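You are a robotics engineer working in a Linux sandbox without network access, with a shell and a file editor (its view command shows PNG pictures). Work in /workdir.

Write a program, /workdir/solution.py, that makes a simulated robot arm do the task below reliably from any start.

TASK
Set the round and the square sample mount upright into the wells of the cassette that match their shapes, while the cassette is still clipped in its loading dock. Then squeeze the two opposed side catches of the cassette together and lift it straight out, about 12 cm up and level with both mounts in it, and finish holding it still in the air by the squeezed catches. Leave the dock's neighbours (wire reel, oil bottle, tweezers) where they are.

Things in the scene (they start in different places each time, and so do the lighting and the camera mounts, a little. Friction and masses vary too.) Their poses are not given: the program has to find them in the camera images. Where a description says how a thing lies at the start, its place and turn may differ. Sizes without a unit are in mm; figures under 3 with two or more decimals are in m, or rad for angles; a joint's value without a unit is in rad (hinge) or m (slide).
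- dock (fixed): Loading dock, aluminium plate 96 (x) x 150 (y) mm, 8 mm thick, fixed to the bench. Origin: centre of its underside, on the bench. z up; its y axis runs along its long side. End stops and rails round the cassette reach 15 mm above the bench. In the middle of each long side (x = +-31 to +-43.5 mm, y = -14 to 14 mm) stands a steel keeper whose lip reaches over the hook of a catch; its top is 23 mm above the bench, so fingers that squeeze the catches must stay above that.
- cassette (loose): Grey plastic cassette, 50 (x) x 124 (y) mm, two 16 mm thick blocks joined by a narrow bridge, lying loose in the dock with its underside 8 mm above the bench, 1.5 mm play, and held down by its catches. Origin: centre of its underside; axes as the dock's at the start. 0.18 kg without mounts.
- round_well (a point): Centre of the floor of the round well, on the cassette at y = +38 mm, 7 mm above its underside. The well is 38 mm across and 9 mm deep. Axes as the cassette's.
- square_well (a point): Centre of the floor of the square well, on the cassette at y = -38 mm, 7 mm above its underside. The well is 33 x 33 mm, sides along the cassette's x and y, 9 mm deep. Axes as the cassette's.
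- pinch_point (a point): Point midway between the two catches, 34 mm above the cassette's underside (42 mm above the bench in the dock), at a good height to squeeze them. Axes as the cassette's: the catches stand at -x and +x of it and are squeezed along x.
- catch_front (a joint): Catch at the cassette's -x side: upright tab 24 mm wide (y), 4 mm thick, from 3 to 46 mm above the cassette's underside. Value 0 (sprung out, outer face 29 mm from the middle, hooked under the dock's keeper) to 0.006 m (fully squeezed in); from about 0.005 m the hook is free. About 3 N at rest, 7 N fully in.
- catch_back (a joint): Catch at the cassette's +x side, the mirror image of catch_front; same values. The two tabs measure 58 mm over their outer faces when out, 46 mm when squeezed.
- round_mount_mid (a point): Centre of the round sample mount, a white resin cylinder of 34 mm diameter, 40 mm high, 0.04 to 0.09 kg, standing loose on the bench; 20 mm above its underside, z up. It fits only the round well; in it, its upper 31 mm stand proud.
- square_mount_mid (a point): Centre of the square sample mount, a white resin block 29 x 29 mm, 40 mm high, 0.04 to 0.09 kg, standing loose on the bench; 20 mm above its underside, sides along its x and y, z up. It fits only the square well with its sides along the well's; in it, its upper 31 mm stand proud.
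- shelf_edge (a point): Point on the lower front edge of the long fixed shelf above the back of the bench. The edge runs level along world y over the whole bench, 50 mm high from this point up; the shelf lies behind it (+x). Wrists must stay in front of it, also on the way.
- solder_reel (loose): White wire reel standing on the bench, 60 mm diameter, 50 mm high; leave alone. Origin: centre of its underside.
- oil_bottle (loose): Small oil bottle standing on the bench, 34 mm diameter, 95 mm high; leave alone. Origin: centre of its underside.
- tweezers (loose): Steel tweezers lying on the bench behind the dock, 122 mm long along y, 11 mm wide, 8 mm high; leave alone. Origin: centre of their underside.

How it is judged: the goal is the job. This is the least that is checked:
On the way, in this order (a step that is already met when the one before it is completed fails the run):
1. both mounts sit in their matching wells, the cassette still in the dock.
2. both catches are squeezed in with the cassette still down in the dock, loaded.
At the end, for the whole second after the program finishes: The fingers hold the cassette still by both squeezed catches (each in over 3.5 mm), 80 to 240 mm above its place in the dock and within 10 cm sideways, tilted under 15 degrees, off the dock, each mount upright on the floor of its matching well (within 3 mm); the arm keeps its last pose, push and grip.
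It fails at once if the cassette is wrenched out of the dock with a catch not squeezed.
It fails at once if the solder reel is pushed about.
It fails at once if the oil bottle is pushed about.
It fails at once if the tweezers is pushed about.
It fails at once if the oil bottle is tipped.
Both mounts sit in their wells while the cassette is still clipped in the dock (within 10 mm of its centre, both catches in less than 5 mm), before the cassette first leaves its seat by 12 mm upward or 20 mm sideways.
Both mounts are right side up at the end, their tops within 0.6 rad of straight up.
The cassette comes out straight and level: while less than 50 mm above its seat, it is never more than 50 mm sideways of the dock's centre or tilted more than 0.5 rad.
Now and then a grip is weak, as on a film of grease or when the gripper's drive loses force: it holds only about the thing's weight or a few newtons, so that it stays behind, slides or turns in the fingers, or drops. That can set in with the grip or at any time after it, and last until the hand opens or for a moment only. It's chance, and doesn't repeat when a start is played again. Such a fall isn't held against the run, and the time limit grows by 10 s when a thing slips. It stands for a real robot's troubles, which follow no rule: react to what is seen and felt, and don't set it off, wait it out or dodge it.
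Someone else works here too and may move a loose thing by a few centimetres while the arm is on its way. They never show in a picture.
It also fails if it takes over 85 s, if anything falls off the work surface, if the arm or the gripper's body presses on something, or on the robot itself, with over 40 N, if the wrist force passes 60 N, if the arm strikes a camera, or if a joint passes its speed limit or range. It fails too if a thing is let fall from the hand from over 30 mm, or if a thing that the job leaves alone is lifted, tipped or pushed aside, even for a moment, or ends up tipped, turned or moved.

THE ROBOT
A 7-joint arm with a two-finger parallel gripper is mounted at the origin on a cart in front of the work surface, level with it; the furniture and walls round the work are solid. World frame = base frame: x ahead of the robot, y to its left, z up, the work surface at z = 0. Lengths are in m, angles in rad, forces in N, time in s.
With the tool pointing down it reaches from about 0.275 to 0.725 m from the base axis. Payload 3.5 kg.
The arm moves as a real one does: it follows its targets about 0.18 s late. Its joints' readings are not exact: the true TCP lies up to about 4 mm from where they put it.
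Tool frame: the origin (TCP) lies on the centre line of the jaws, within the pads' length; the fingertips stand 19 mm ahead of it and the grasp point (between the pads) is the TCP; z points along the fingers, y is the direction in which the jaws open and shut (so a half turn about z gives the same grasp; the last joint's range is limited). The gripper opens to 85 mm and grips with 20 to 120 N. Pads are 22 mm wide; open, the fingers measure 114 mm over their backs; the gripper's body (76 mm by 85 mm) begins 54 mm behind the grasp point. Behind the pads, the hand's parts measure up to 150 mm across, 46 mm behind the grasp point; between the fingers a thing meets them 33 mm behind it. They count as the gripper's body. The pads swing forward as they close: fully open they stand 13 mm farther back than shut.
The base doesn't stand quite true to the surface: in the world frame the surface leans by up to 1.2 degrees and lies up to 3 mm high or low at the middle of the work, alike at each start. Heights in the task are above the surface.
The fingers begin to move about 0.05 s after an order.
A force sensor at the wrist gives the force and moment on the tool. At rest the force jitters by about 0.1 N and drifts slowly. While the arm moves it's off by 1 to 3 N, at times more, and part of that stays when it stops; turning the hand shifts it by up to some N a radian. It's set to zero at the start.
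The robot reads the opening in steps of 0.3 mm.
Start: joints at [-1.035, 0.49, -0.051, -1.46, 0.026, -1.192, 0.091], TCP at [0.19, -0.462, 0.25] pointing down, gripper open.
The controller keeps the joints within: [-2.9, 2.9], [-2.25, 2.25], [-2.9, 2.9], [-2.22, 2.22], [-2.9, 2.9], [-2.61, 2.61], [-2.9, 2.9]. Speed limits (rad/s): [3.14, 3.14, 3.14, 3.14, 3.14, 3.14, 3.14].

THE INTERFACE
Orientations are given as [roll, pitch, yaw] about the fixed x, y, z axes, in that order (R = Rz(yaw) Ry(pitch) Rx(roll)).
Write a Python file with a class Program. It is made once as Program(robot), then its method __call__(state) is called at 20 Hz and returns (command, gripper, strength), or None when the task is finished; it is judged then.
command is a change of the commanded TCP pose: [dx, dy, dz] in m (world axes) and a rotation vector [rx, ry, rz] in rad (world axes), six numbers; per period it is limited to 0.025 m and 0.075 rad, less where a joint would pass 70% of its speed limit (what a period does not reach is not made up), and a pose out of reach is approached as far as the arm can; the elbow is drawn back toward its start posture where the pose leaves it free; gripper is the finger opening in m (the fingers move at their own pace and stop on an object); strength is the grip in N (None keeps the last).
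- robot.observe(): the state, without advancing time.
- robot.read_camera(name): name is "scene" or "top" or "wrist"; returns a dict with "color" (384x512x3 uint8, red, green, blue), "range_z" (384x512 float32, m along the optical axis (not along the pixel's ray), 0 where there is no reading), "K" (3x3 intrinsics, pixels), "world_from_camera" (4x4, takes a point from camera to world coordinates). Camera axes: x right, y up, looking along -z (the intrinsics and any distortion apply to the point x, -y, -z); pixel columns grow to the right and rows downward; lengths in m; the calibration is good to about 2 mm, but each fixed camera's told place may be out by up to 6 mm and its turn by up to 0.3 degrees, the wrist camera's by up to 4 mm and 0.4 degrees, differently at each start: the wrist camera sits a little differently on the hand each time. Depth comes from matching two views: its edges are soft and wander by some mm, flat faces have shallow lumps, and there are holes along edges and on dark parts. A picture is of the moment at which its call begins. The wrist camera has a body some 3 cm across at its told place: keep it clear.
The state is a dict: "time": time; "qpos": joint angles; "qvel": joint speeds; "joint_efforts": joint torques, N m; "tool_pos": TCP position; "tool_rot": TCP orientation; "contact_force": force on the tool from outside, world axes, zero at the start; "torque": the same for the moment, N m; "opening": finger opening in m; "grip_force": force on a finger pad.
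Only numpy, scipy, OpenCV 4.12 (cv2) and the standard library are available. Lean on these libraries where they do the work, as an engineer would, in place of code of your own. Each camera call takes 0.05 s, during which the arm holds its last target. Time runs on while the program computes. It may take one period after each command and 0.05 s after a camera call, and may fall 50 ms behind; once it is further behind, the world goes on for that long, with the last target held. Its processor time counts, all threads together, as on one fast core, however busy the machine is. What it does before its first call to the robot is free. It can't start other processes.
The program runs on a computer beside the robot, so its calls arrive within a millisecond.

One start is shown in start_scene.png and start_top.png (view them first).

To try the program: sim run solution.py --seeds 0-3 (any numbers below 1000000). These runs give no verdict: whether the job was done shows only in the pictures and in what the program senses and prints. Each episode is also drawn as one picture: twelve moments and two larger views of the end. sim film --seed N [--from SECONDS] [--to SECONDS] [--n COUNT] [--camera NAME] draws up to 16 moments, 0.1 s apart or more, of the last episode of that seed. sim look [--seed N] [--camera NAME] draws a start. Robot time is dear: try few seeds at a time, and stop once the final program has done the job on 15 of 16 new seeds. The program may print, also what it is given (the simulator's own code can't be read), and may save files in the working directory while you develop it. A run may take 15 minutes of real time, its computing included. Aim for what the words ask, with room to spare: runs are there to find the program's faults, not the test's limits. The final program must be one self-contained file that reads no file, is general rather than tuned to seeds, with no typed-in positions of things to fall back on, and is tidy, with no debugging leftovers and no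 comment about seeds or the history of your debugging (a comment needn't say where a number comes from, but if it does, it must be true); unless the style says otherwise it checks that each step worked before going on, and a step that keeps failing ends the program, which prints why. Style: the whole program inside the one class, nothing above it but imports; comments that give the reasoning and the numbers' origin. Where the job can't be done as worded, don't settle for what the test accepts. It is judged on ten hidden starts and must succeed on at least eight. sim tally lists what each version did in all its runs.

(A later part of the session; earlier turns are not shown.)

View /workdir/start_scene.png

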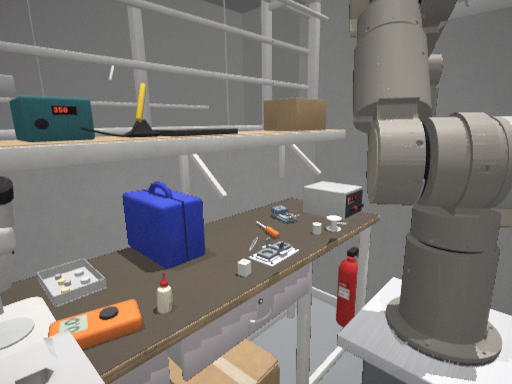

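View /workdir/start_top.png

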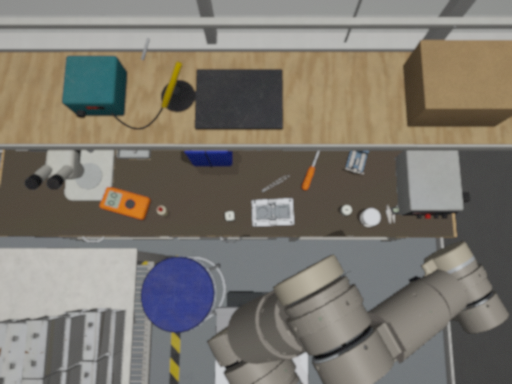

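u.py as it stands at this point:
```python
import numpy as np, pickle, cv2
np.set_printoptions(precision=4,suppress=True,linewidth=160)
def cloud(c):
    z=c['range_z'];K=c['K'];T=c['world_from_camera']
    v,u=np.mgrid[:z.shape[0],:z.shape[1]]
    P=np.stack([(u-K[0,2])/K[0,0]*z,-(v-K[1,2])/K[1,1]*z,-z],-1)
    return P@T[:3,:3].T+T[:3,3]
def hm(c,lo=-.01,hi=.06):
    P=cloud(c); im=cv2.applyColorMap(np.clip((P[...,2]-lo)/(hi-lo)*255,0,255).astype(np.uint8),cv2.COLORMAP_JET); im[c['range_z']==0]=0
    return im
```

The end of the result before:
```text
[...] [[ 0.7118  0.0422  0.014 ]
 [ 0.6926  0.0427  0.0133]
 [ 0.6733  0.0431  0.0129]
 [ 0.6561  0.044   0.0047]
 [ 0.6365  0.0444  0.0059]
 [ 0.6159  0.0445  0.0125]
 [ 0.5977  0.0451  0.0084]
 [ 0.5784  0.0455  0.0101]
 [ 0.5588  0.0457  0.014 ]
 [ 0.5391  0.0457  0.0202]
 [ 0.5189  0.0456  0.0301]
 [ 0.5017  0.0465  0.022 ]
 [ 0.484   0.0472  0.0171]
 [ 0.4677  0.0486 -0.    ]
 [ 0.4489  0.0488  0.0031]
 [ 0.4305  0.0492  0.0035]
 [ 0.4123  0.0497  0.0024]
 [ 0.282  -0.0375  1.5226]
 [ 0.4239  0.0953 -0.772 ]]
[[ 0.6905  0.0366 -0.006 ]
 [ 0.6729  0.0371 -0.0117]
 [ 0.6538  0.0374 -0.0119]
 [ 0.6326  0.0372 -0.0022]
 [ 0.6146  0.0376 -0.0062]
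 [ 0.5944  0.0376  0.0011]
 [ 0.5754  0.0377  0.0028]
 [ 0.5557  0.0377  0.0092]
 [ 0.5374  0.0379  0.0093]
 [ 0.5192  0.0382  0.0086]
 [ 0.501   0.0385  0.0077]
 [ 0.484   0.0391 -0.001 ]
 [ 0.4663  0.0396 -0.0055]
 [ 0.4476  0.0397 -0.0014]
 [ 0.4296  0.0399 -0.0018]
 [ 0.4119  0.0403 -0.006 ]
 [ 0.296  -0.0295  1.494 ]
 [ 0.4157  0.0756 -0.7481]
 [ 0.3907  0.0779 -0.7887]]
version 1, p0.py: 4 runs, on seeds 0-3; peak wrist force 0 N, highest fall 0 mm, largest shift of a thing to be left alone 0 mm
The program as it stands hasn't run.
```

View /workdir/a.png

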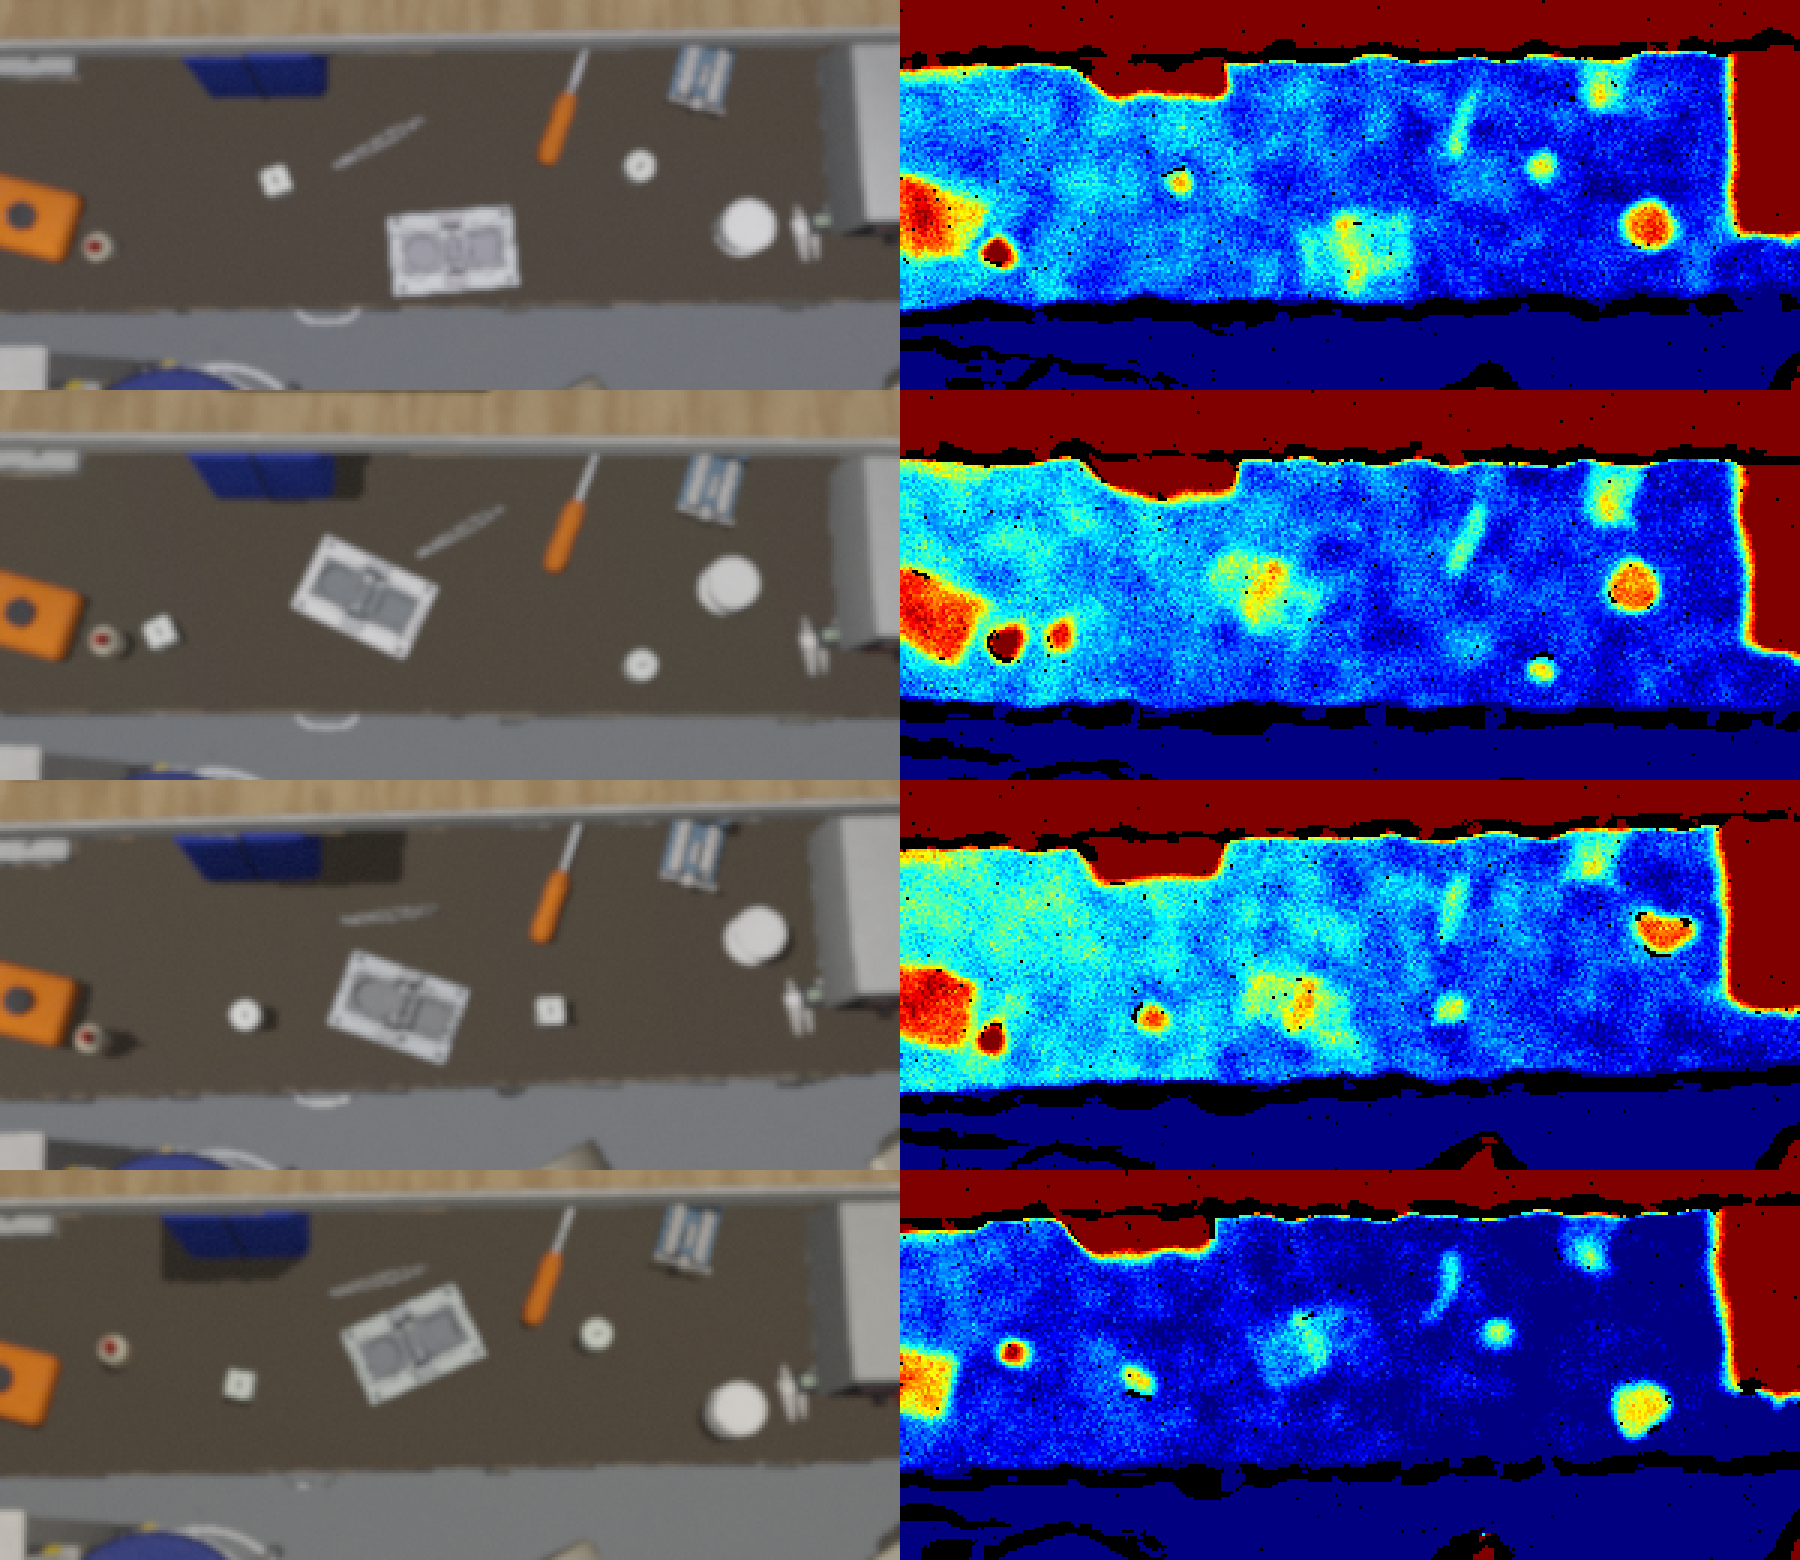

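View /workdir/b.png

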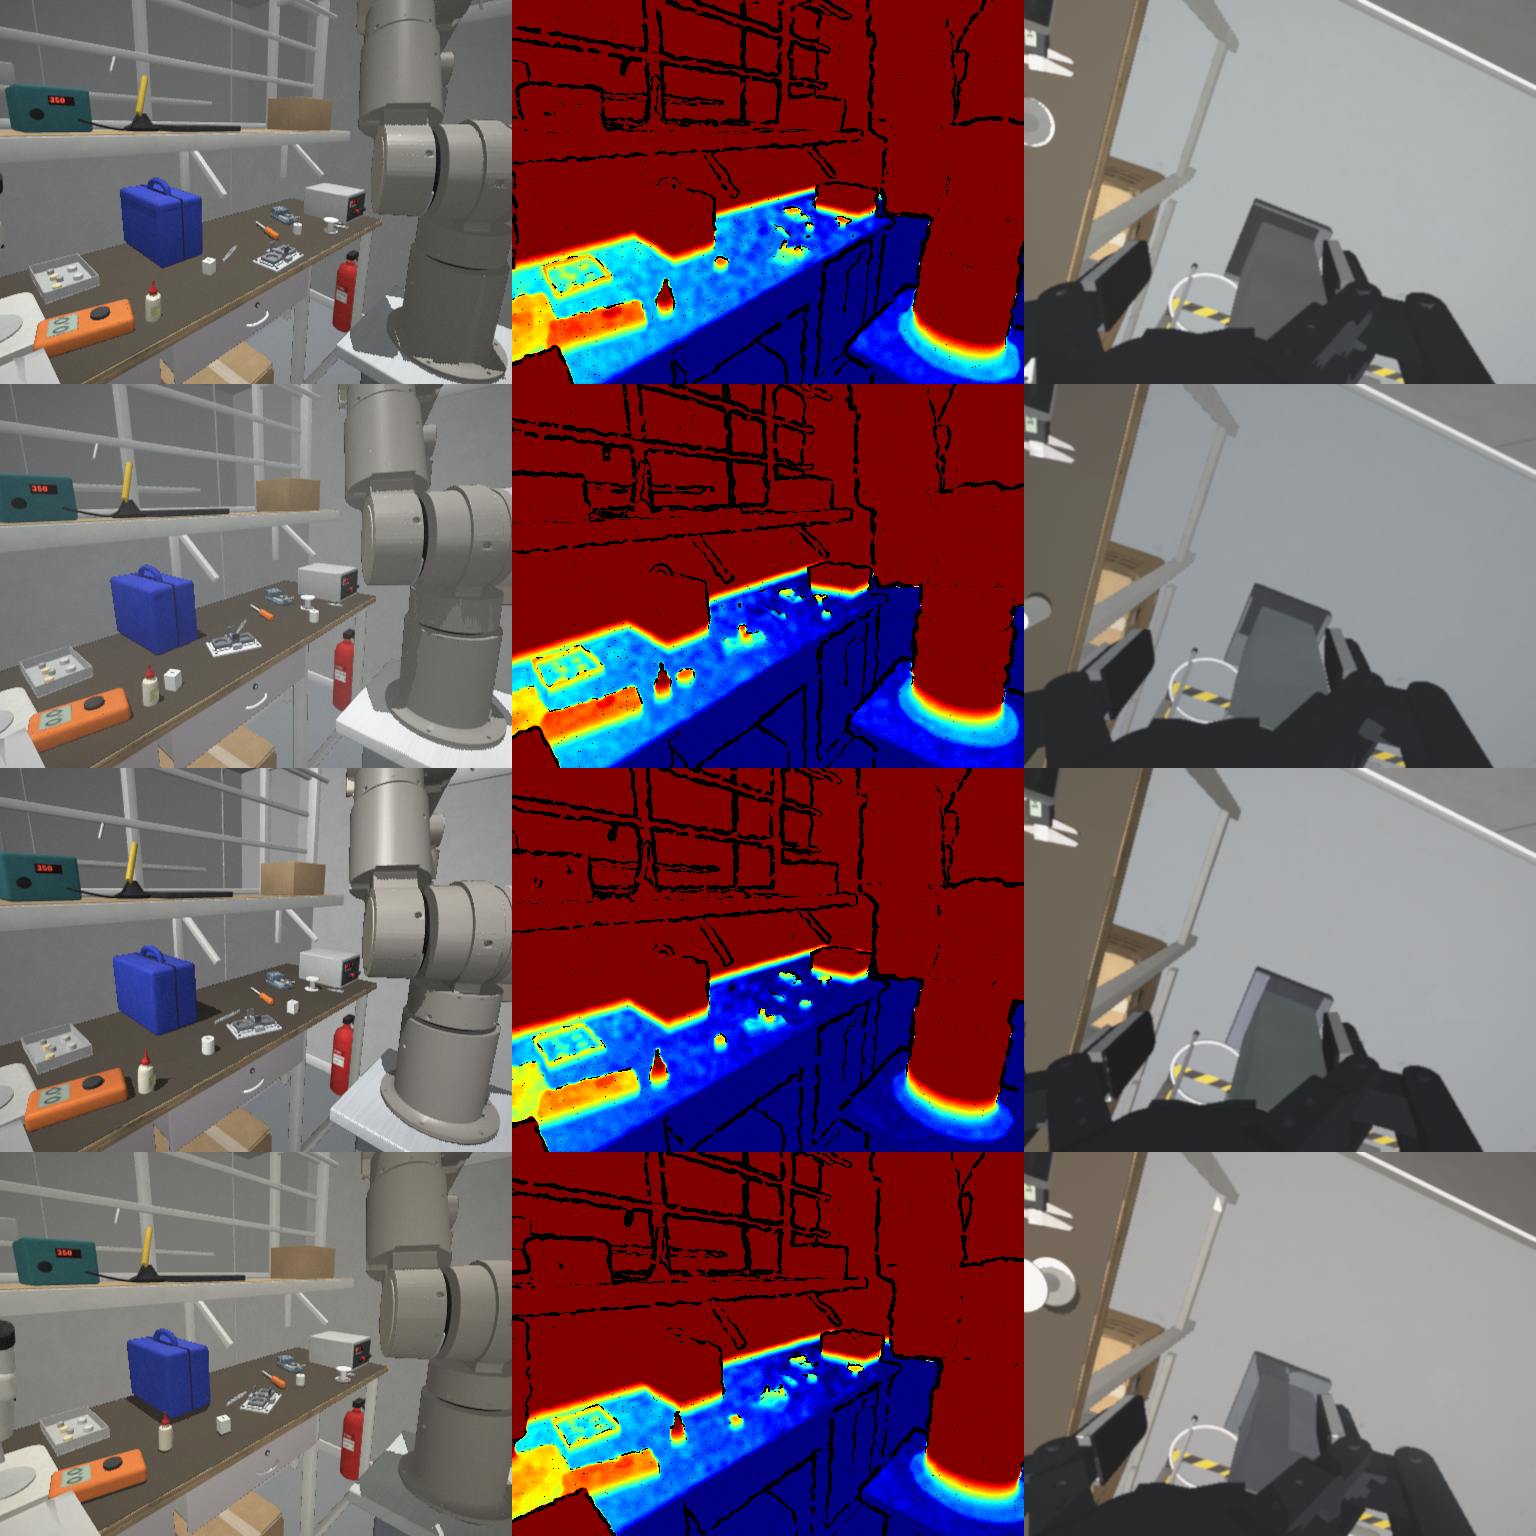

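```bash
cd /workdir; python3 -c "
from u import *
from scipy.spatial.transform import Rotation as R
for i in range(4):
    o=pickle.load(open(f'd/s_{i}.pkl','rb'))
    st=o['st'];T=np.eye(4);T[:3,:3]=R.from_euler('xyz',st['tool_rot']).as_matrix();T[:3,3]=st['tool_pos']
    if i<2:print(np.linalg.inv(T)@o['wrist']['world_from_camera'])
    for n in ('top','scene'):
        P=cloud(o[n])[o[n]['range_z']>0]
        q=P[(abs(P[:,1])<.4)&(P[:,0]>.42)&(P[:,0]<.68)&(abs(P[:,2])<.03)]
        for k in range(5):
            A=np.c_[q[:,0]-.52,q[:,1],np.ones(len(q))];c=np.linalg.lstsq(A,q[:,2],rcond=None)[0];r=q[:,2]-A@c;q=q[abs(r)<2*r.std()]
        s=P[(abs(P[:,1])<.3)&(P[:,0]>.4)&(P[:,0]<.7)&(P[:,2]>.28)&(P[:,2]<.7)]
        print(n,c,r.std(),'shelf',np.percentile(s[:,0],[1,5,20]),np.percentile(s[:,2],[1,5,50,90]))
P=cloud(o['scene'])[o['scene']['range_z']>0]
im=np.zeros((1000,1200,3),np.uint8)
q=P[(abs(P[:,1])<.35)]
for p in q: cv2.circle(im,(int(p[0]*1000)+100,900-int(p[2]*1000)),0,(255,255,255))
for x in range(0,1100,100): cv2.line(im,(x+100,0),(x+100,999),(0,80,0)); cv2.line(im,(0,900-x),(1199,900-x),(0,80,0))
cv2.imwrite('a.png',im)
"
```

View /workdir/a.png

```text
[[ 0.0008  0.9606  0.2781  0.0711]
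 [ 1.     -0.0008 -0.0003  0.0246]
 [-0.0001  0.2781 -0.9606 -0.1239]
 [ 0.      0.      0.      1.    ]]
top [0.0097 0.015  0.0044] 0.0037919200293032745 shelf [0.6203 0.6231 0.6318] [0.3393 0.3756 0.3971 0.4157]
scene [0.0075 0.0118 0.0059] 0.0018088448425754315 shelf [0.6157 0.617  0.6192] [0.3489 0.3545 0.381  0.4054]
[[ 0.0008  0.9606  0.2781  0.0711]
 [ 1.     -0.0008 -0.0003  0.0246]
 [-0.0001  0.2781 -0.9606 -0.1239]
 [ 0.      0.      0.      1.    ]]
top [0.0168 0.0186 0.0051] 0.003756168377833422 shelf [0.6245 0.6273 0.6345] [0.3361 0.372  0.3987 0.4182]
scene [0.0088 0.0197 0.001 ] 0.0015841169508650067 shelf [0.6139 0.6155 0.6175] [0.3452 0.351  0.3764 0.4007]
top [0.0198 0.0207 0.0086] 0.003778716746704737 shelf [0.6233 0.6264 0.6336] [0.3329 0.3733 0.402  0.4206]
scene [ 0.0113  0.0194 -0.0042] 0.0018631624090032542 shelf [0.6154 0.6169 0.6188] [0.3434 0.3482 0.3735 0.3976]
top [ 0.0017  0.017  -0.0061] 0.0039056774735516855 shelf [0.6188 0.6219 0.6304] [0.3435 0.3721 0.3896 0.4093]
scene [ 0.0105  0.0191 -0.0002] 0.001724973533342912 shelf [0.618  0.6192 0.6209] [0.3417 0.3477 0.3739 0.3979]
```

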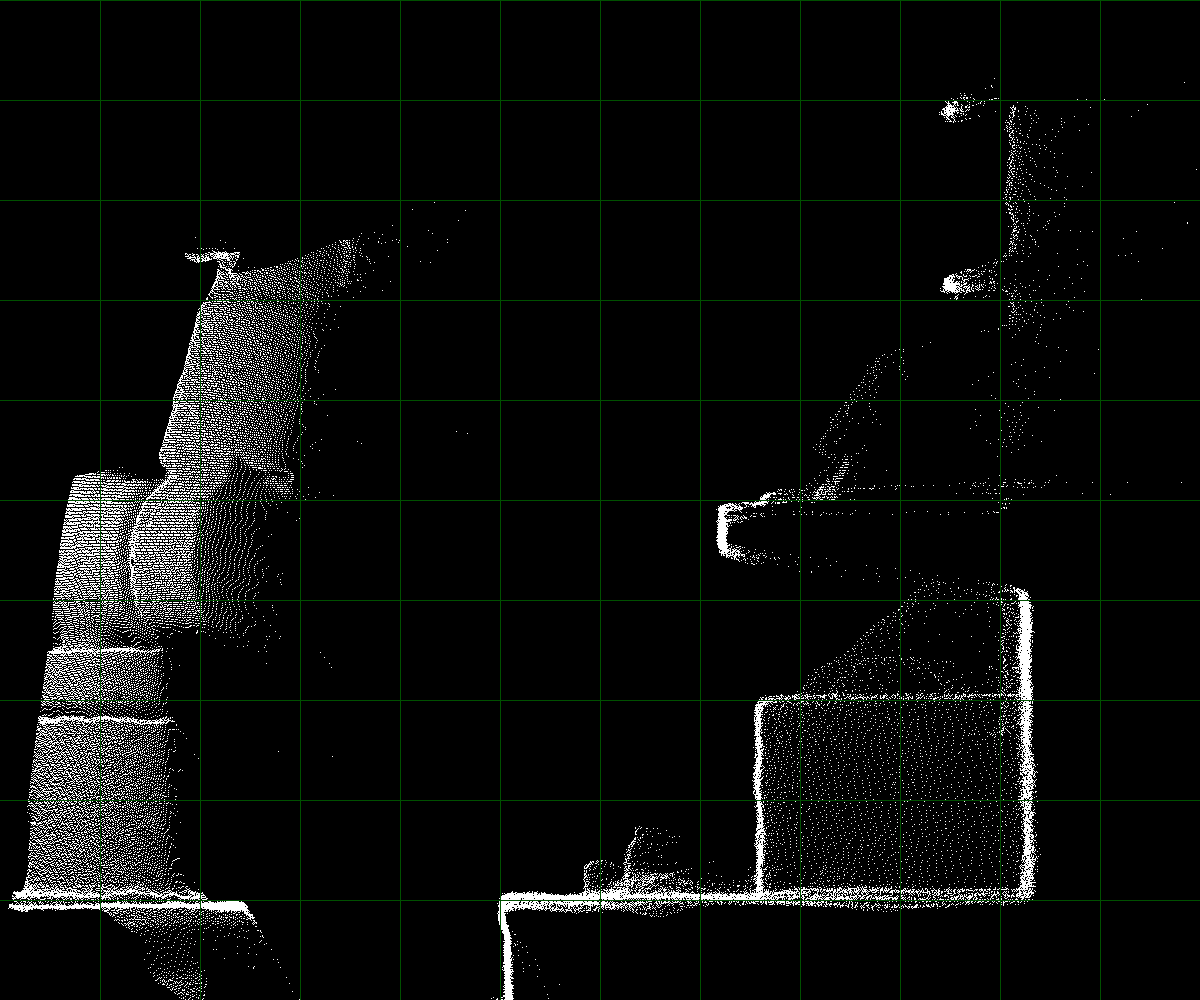

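```bash
cd /workdir; cat > p1.py <<'E'
import numpy as np, pickle, time, os
from scipy.spatial.transform import Rotation as R
class Program:
    def __init__(s, robot):
        s.r=robot; s.g=s.run(); s.log=[]; s.shots=[]; s.o=.085
    def __call__(s, st):
        s.st=st
        c=next(s.g,None)
        if c is None:
            pickle.dump((s.log,s.shots),open('d/e1.pkl','wb')); return None
        s.log.append((st,s.p.copy(),s.R.as_rotvec()))
        return c,s.o,40
    def move(s,p,yaw,T,tilt=0):
        p0=s.p.copy(); R1=R.from_euler('y',tilt)*R.from_euler('xyz',[np.pi,0,yaw]); w=(R1*s.R.inv()).as_rotvec(); n=int(T*20); a0=0
        for i in range(1,n+1):
            t=i/n; a=t**3*(10-15*t+6*t*t); d=a-a0;a0=a
            dp=(np.array(p)-p0)*d; s.p=s.p+dp; s.R=R.from_rotvec(w*d)*s.R
            yield np.r_[dp,w*d]
        for i in range(16): yield np.zeros(6)
        st=s.r.observe()
        s.shots.append(dict(st=st,**{n:s.r.read_camera(n) for n in ('wrist','scene','top')}))
        print(np.round(s.p,4),np.round(st['tool_pos']-s.p,4),np.round((R.from_euler('xyz',st['tool_rot'])*s.R.inv()).as_rotvec(),4),np.round(st['qpos'],2),np.round(st['contact_force'],2),st['opening'])
    def run(s):
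        s.p=s.st['tool_pos'].copy(); s.R=R.from_euler('xyz',s.st['tool_rot'])
        h=np.pi/2
        yield from s.move([.42,-.2,.2],-h,2)
        yield from s.move([.46,-.02,.16],-h,1.5)
        yield from s.move([.46,-.02,.10],-h,1)
        yield from s.move([.46,-.06,.10],-h,1)
        yield from s.move([.46,.02,.10],-h,1)
        yield from s.move([.46,-.02,.10],0,1.8)
        yield from s.move([.46,-.02,.10],h,1.8)
        s.o=.034
        yield from s.move([.46,-.06,.10],h,1)
        s.o=0
        yield from s.move([.46,-.02,.14],h,1)
        s.o=.085
        yield from s.move([.52,.17,.12],h,1.5,-.25)
        yield from s.move([.52,.17,.10],0,1.8,-.25)
E
time sim run p1.py --seeds 0; ls pics;python3 -c "
from u import *
log,sh=pickle.load(open('d/e1.pkl','rb'))
t=[s['wrist']['color'][...,::-1] for s in sh]+[sh[2]['scene']['color'][...,::-1]]
cv2.imwrite('a.png',np.vstack([np.hstack(t[i:i+3]) for i in range(0,12,3)]))
"
```

View /workdir/a.png

```text
seed 0: ran (27.15 s)
  peaks (forces smoothed over 0.04 s; joint_speed as a share of its limit): {'wrist_N': 0.83, 'joint_speed': 0.44}
  printed:
    [ 0.42 -0.2   0.2 ] [ 0.0007 -0.0038  0.006 ] [-0.0149  0.0001 -0.001 ] [-0.24  0.48 -0.11 -1.63  0.04 -1.02  1.21] [ 0.23 -0.1  -0.14] 0.085008
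    [ 0.46 -0.02  0.16] [ 0.0007 -0.0037  0.006 ] [-0.0144 -0.0003 -0.0016] [ 0.16  0.53 -0.11 -1.7   0.05 -0.91  1.6 ] [-0.2  -0.41 -0.02] 0.085008
    [ 0.46 -0.02  0.1 ] [-0.0001 -0.0039  0.0058] [-0.0144  0.0011 -0.0016] [ 0.16  0.63 -0.11 -1.75  0.08 -0.76  1.58] [0.02 0.27 0.05] 0.085008
    [ 0.46 -0.06  0.1 ] [ 0.0007 -0.0033  0.0059] [-0.0137  0.0002 -0.0005] [ 0.07  0.64 -0.12 -1.74  0.08 -0.77  1.49] [ 0.04 -0.04  0.06] 0.085008
    [0.46 0.02 0.1 ] [ 0.0005 -0.0038  0.006 ] [-0.0144  0.0001 -0.0017] [ 0.26  0.64 -0.13 -1.75  0.09 -0.76  1.66] [ 0.11 -0.25  0.14] 0.085008
    [ 0.46 -0.02  0.1 ] [ 0.0006 -0.0037  0.006 ] [-0.0003 -0.0145 -0.0346] [ 0.01  0.56  0.08 -1.86 -0.07 -0.72  0.17] [-0.74 -0.1   0.09] 0.085008
    [ 0.46 -0.02  0.1 ] [ 0.0005 -0.0037  0.006 ] [ 0.0145 -0.0004 -0.0679] [-0.07  0.54  0.17 -1.88 -0.11 -0.73 -1.34] [-0.57 -0.86  0.32] 0.085008
    [ 0.46 -0.06  0.1 ] [ 0.0005 -0.0037  0.006 ] [ 0.0145 -0.0005 -0.0678] [-0.05  0.59  0.03 -1.8  -0.   -0.76 -1.52] [-0.3  -0.75  0.11] 0.034056
    [ 0.46 -0.02  0.14] [ 0.0006 -0.0038  0.0061] [ 0.0144 -0.0007 -0.0681] [ 0.09  0.54 -0.04 -1.74  0.05 -0.86 -1.48] [-0.24 -0.93  0.04] 0.0
    [0.52 0.17 0.12] [ 0.0007 -0.0037  0.0061] [ 0.0309 -0.0011 -0.0623] [ 0.6   0.65 -0.18 -1.73  0.02 -0.54 -1.06] [-0.46 -0.72  0.02] 0.085008
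    [0.52 0.17 0.1 ] [ 0.0006 -0.0038  0.0061] [ 0.0083 -0.0144 -0.0338] [ 0.74  0.8  -0.41 -1.63  0.34 -0.54  0.25] [-0.66 -0.18  0.22] 0.085008
seed 0 drawn, picture: /workdir/pics/film_5_0.png
1 run
film_5_0.png

real	1m9.455s
user	0m0.048s
sys	0m0.026s
```

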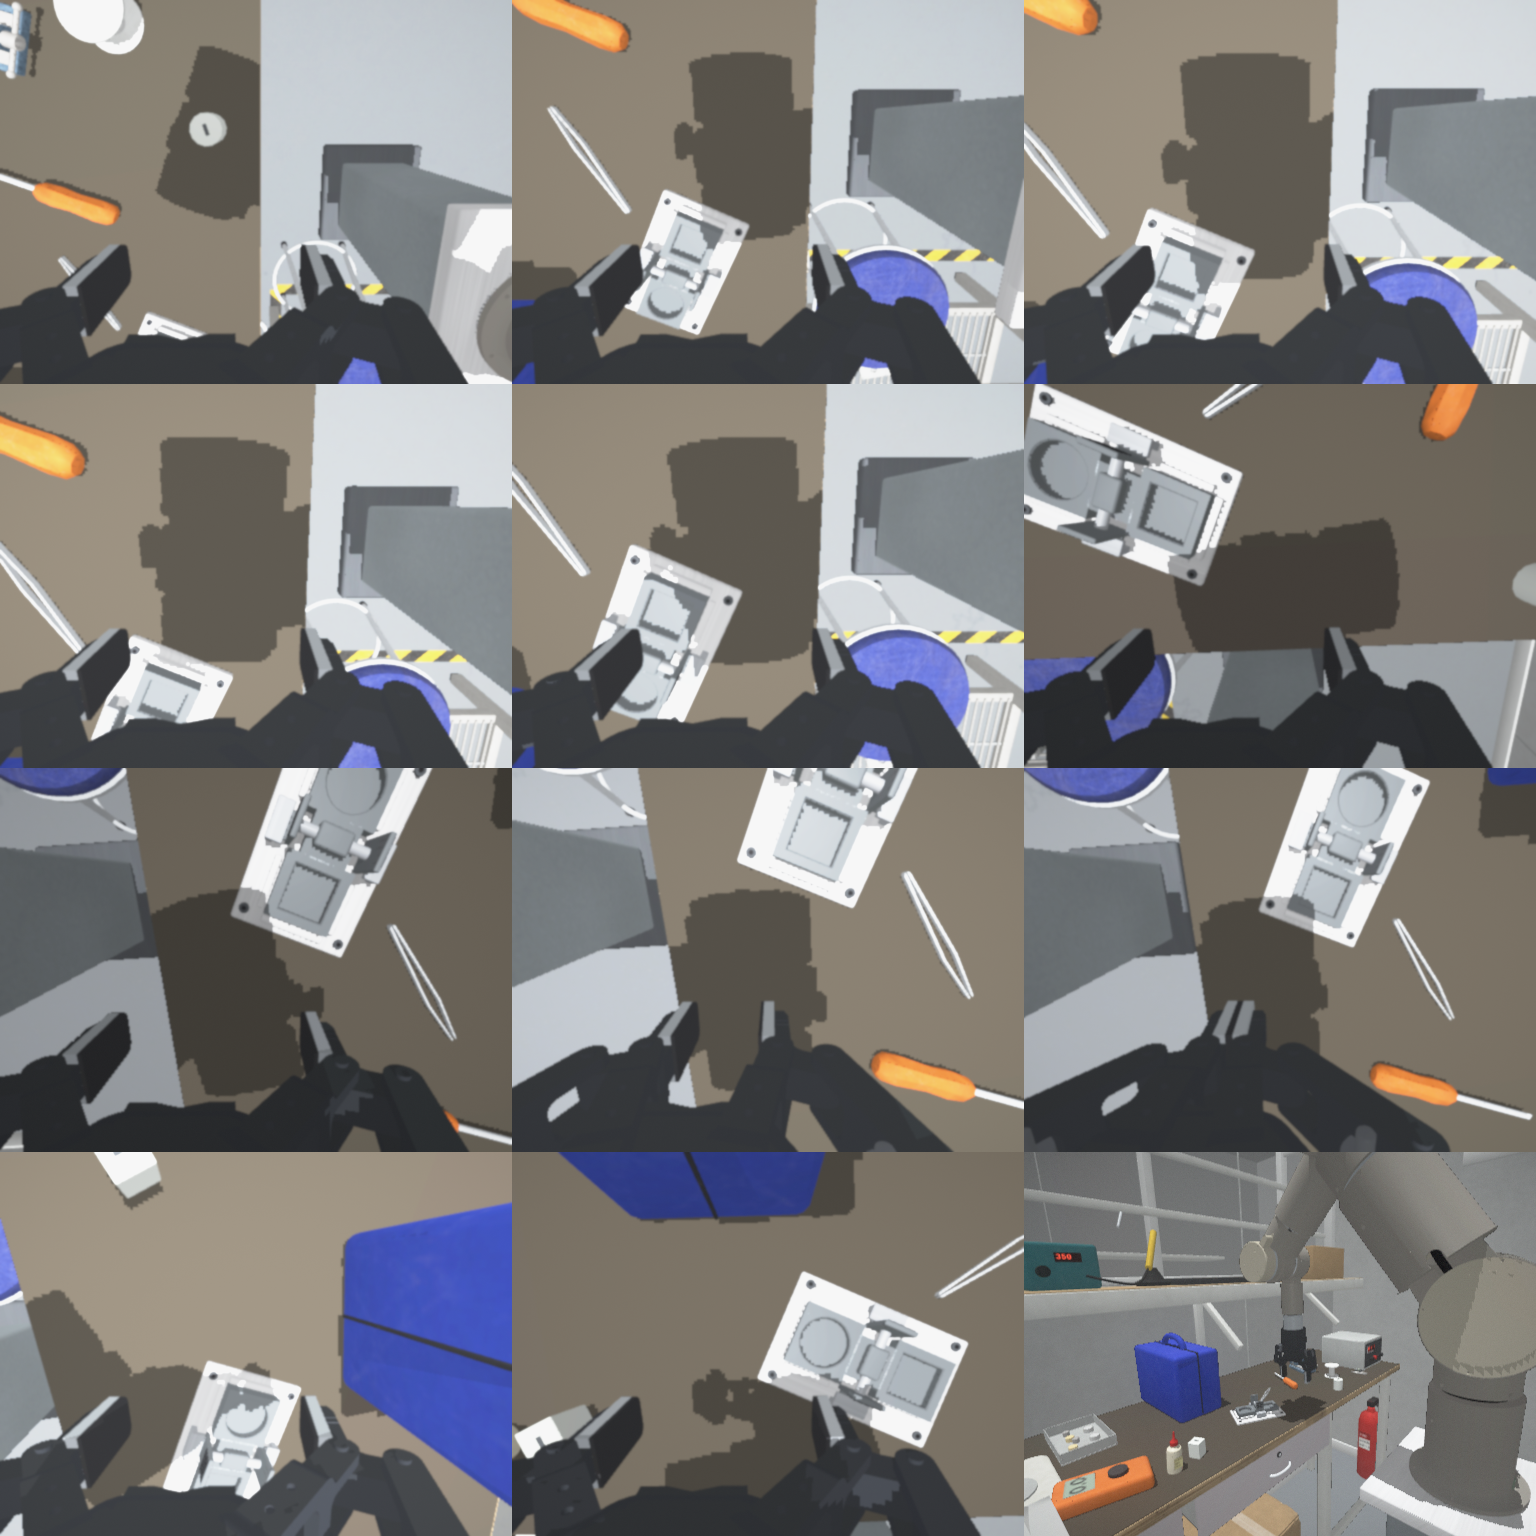

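```bash
cd /workdir; python3 -c "
from u import *
log,sh=pickle.load(open('d/e1.pkl','rb'))
t=[]
for i in (5,6,7,10):
  c=sh[i]['wrist'];t.append(cv2.resize(np.hstack([c['color'][...,::-1],hm(c,-.005,.055)])[:300],None,fx=1.6,fy=1.6))
cv2.imwrite('a.png',np.vstack(t))
for l in log[:14]: print(l[0]['time'],l[0]['tool_pos'],l[1],l[0]['tool_rot'])
im=np.zeros((800,1600,3),np.uint8)
for k,i in enumerate((2,6)):
  for n,col in (('scene',(255,255,255)),('top',(0,255,255))):
    P=cloud(sh[i][n])[sh[i][n]['range_z']>0]
    q=P[(abs(P[:,1]+.02)<.15)]
    for p in q: cv2.circle(im,(int(p[0]*1000)+800*k,790-int(p[2]*1000)),0,col) if 0<p[0]<.8 else 0
for x in range(0,1600,100): cv2.line(im,(x,0),(x,999),(0,80,0)); cv2.line(im,(0,790-x),(1599,790-x),(0,80,0))
cv2.imwrite('b.png',im)
"
```

View /workdir/a.png

View /workdir/b.png

View /workdir/pics/film_5_0.png

```text
0.0 [ 0.19   -0.4585  0.2442] [ 0.19   -0.4585  0.2442] [-3.1415  0.0145 -1.1785]
0.05 [ 0.1899 -0.4585  0.2442] [ 0.1902 -0.4582  0.2442] [-3.1415  0.0145 -1.1786]
0.1 [ 0.1899 -0.4586  0.2444] [ 0.1908 -0.4576  0.2441] [-3.1416  0.0142 -1.1787]
0.15 [ 0.1899 -0.4586  0.2443] [ 0.1919 -0.4563  0.2439] [-3.1415  0.0144 -1.1786]
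0.2 [ 0.1899 -0.4585  0.2442] [ 0.1936 -0.4544  0.2435] [-3.1415  0.0145 -1.1788]
0.25 [ 0.1899 -0.4586  0.2444] [ 0.1961 -0.4516  0.2431] [-3.1416  0.0141 -1.1806]
0.3 [ 0.1904 -0.4586  0.2451] [ 0.1993 -0.4481  0.2424] [ 3.1415  0.0122 -1.1827]
0.35 [ 0.1919 -0.4588  0.2465] [ 0.2033 -0.4436  0.2417] [ 3.1413  0.0075 -1.1851]
0.4 [ 0.1936 -0.4579  0.2475] [ 0.2081 -0.4381  0.2407] [ 3.1409  0.004  -1.1882]
0.45 [ 0.1958 -0.4557  0.2478] [ 0.2138 -0.4318  0.2397] [ 3.1402  0.0023 -1.1922]
0.5 [ 0.1988 -0.4522  0.2476] [ 0.2202 -0.4245  0.2384] [ 3.1403  0.0015 -1.1974]
0.55 [ 0.2028 -0.4478  0.247 ] [ 0.2275 -0.4164  0.237 ] [ 3.1406  0.001  -1.2037]
0.6 [ 0.2075 -0.4427  0.2463] [ 0.2354 -0.4074  0.2355] [ 3.1406  0.0004 -1.2112]
0.65 [ 0.2129 -0.4368  0.2454] [ 0.2441 -0.3977  0.2338] [ 3.1404 -0.     -1.2202]
```

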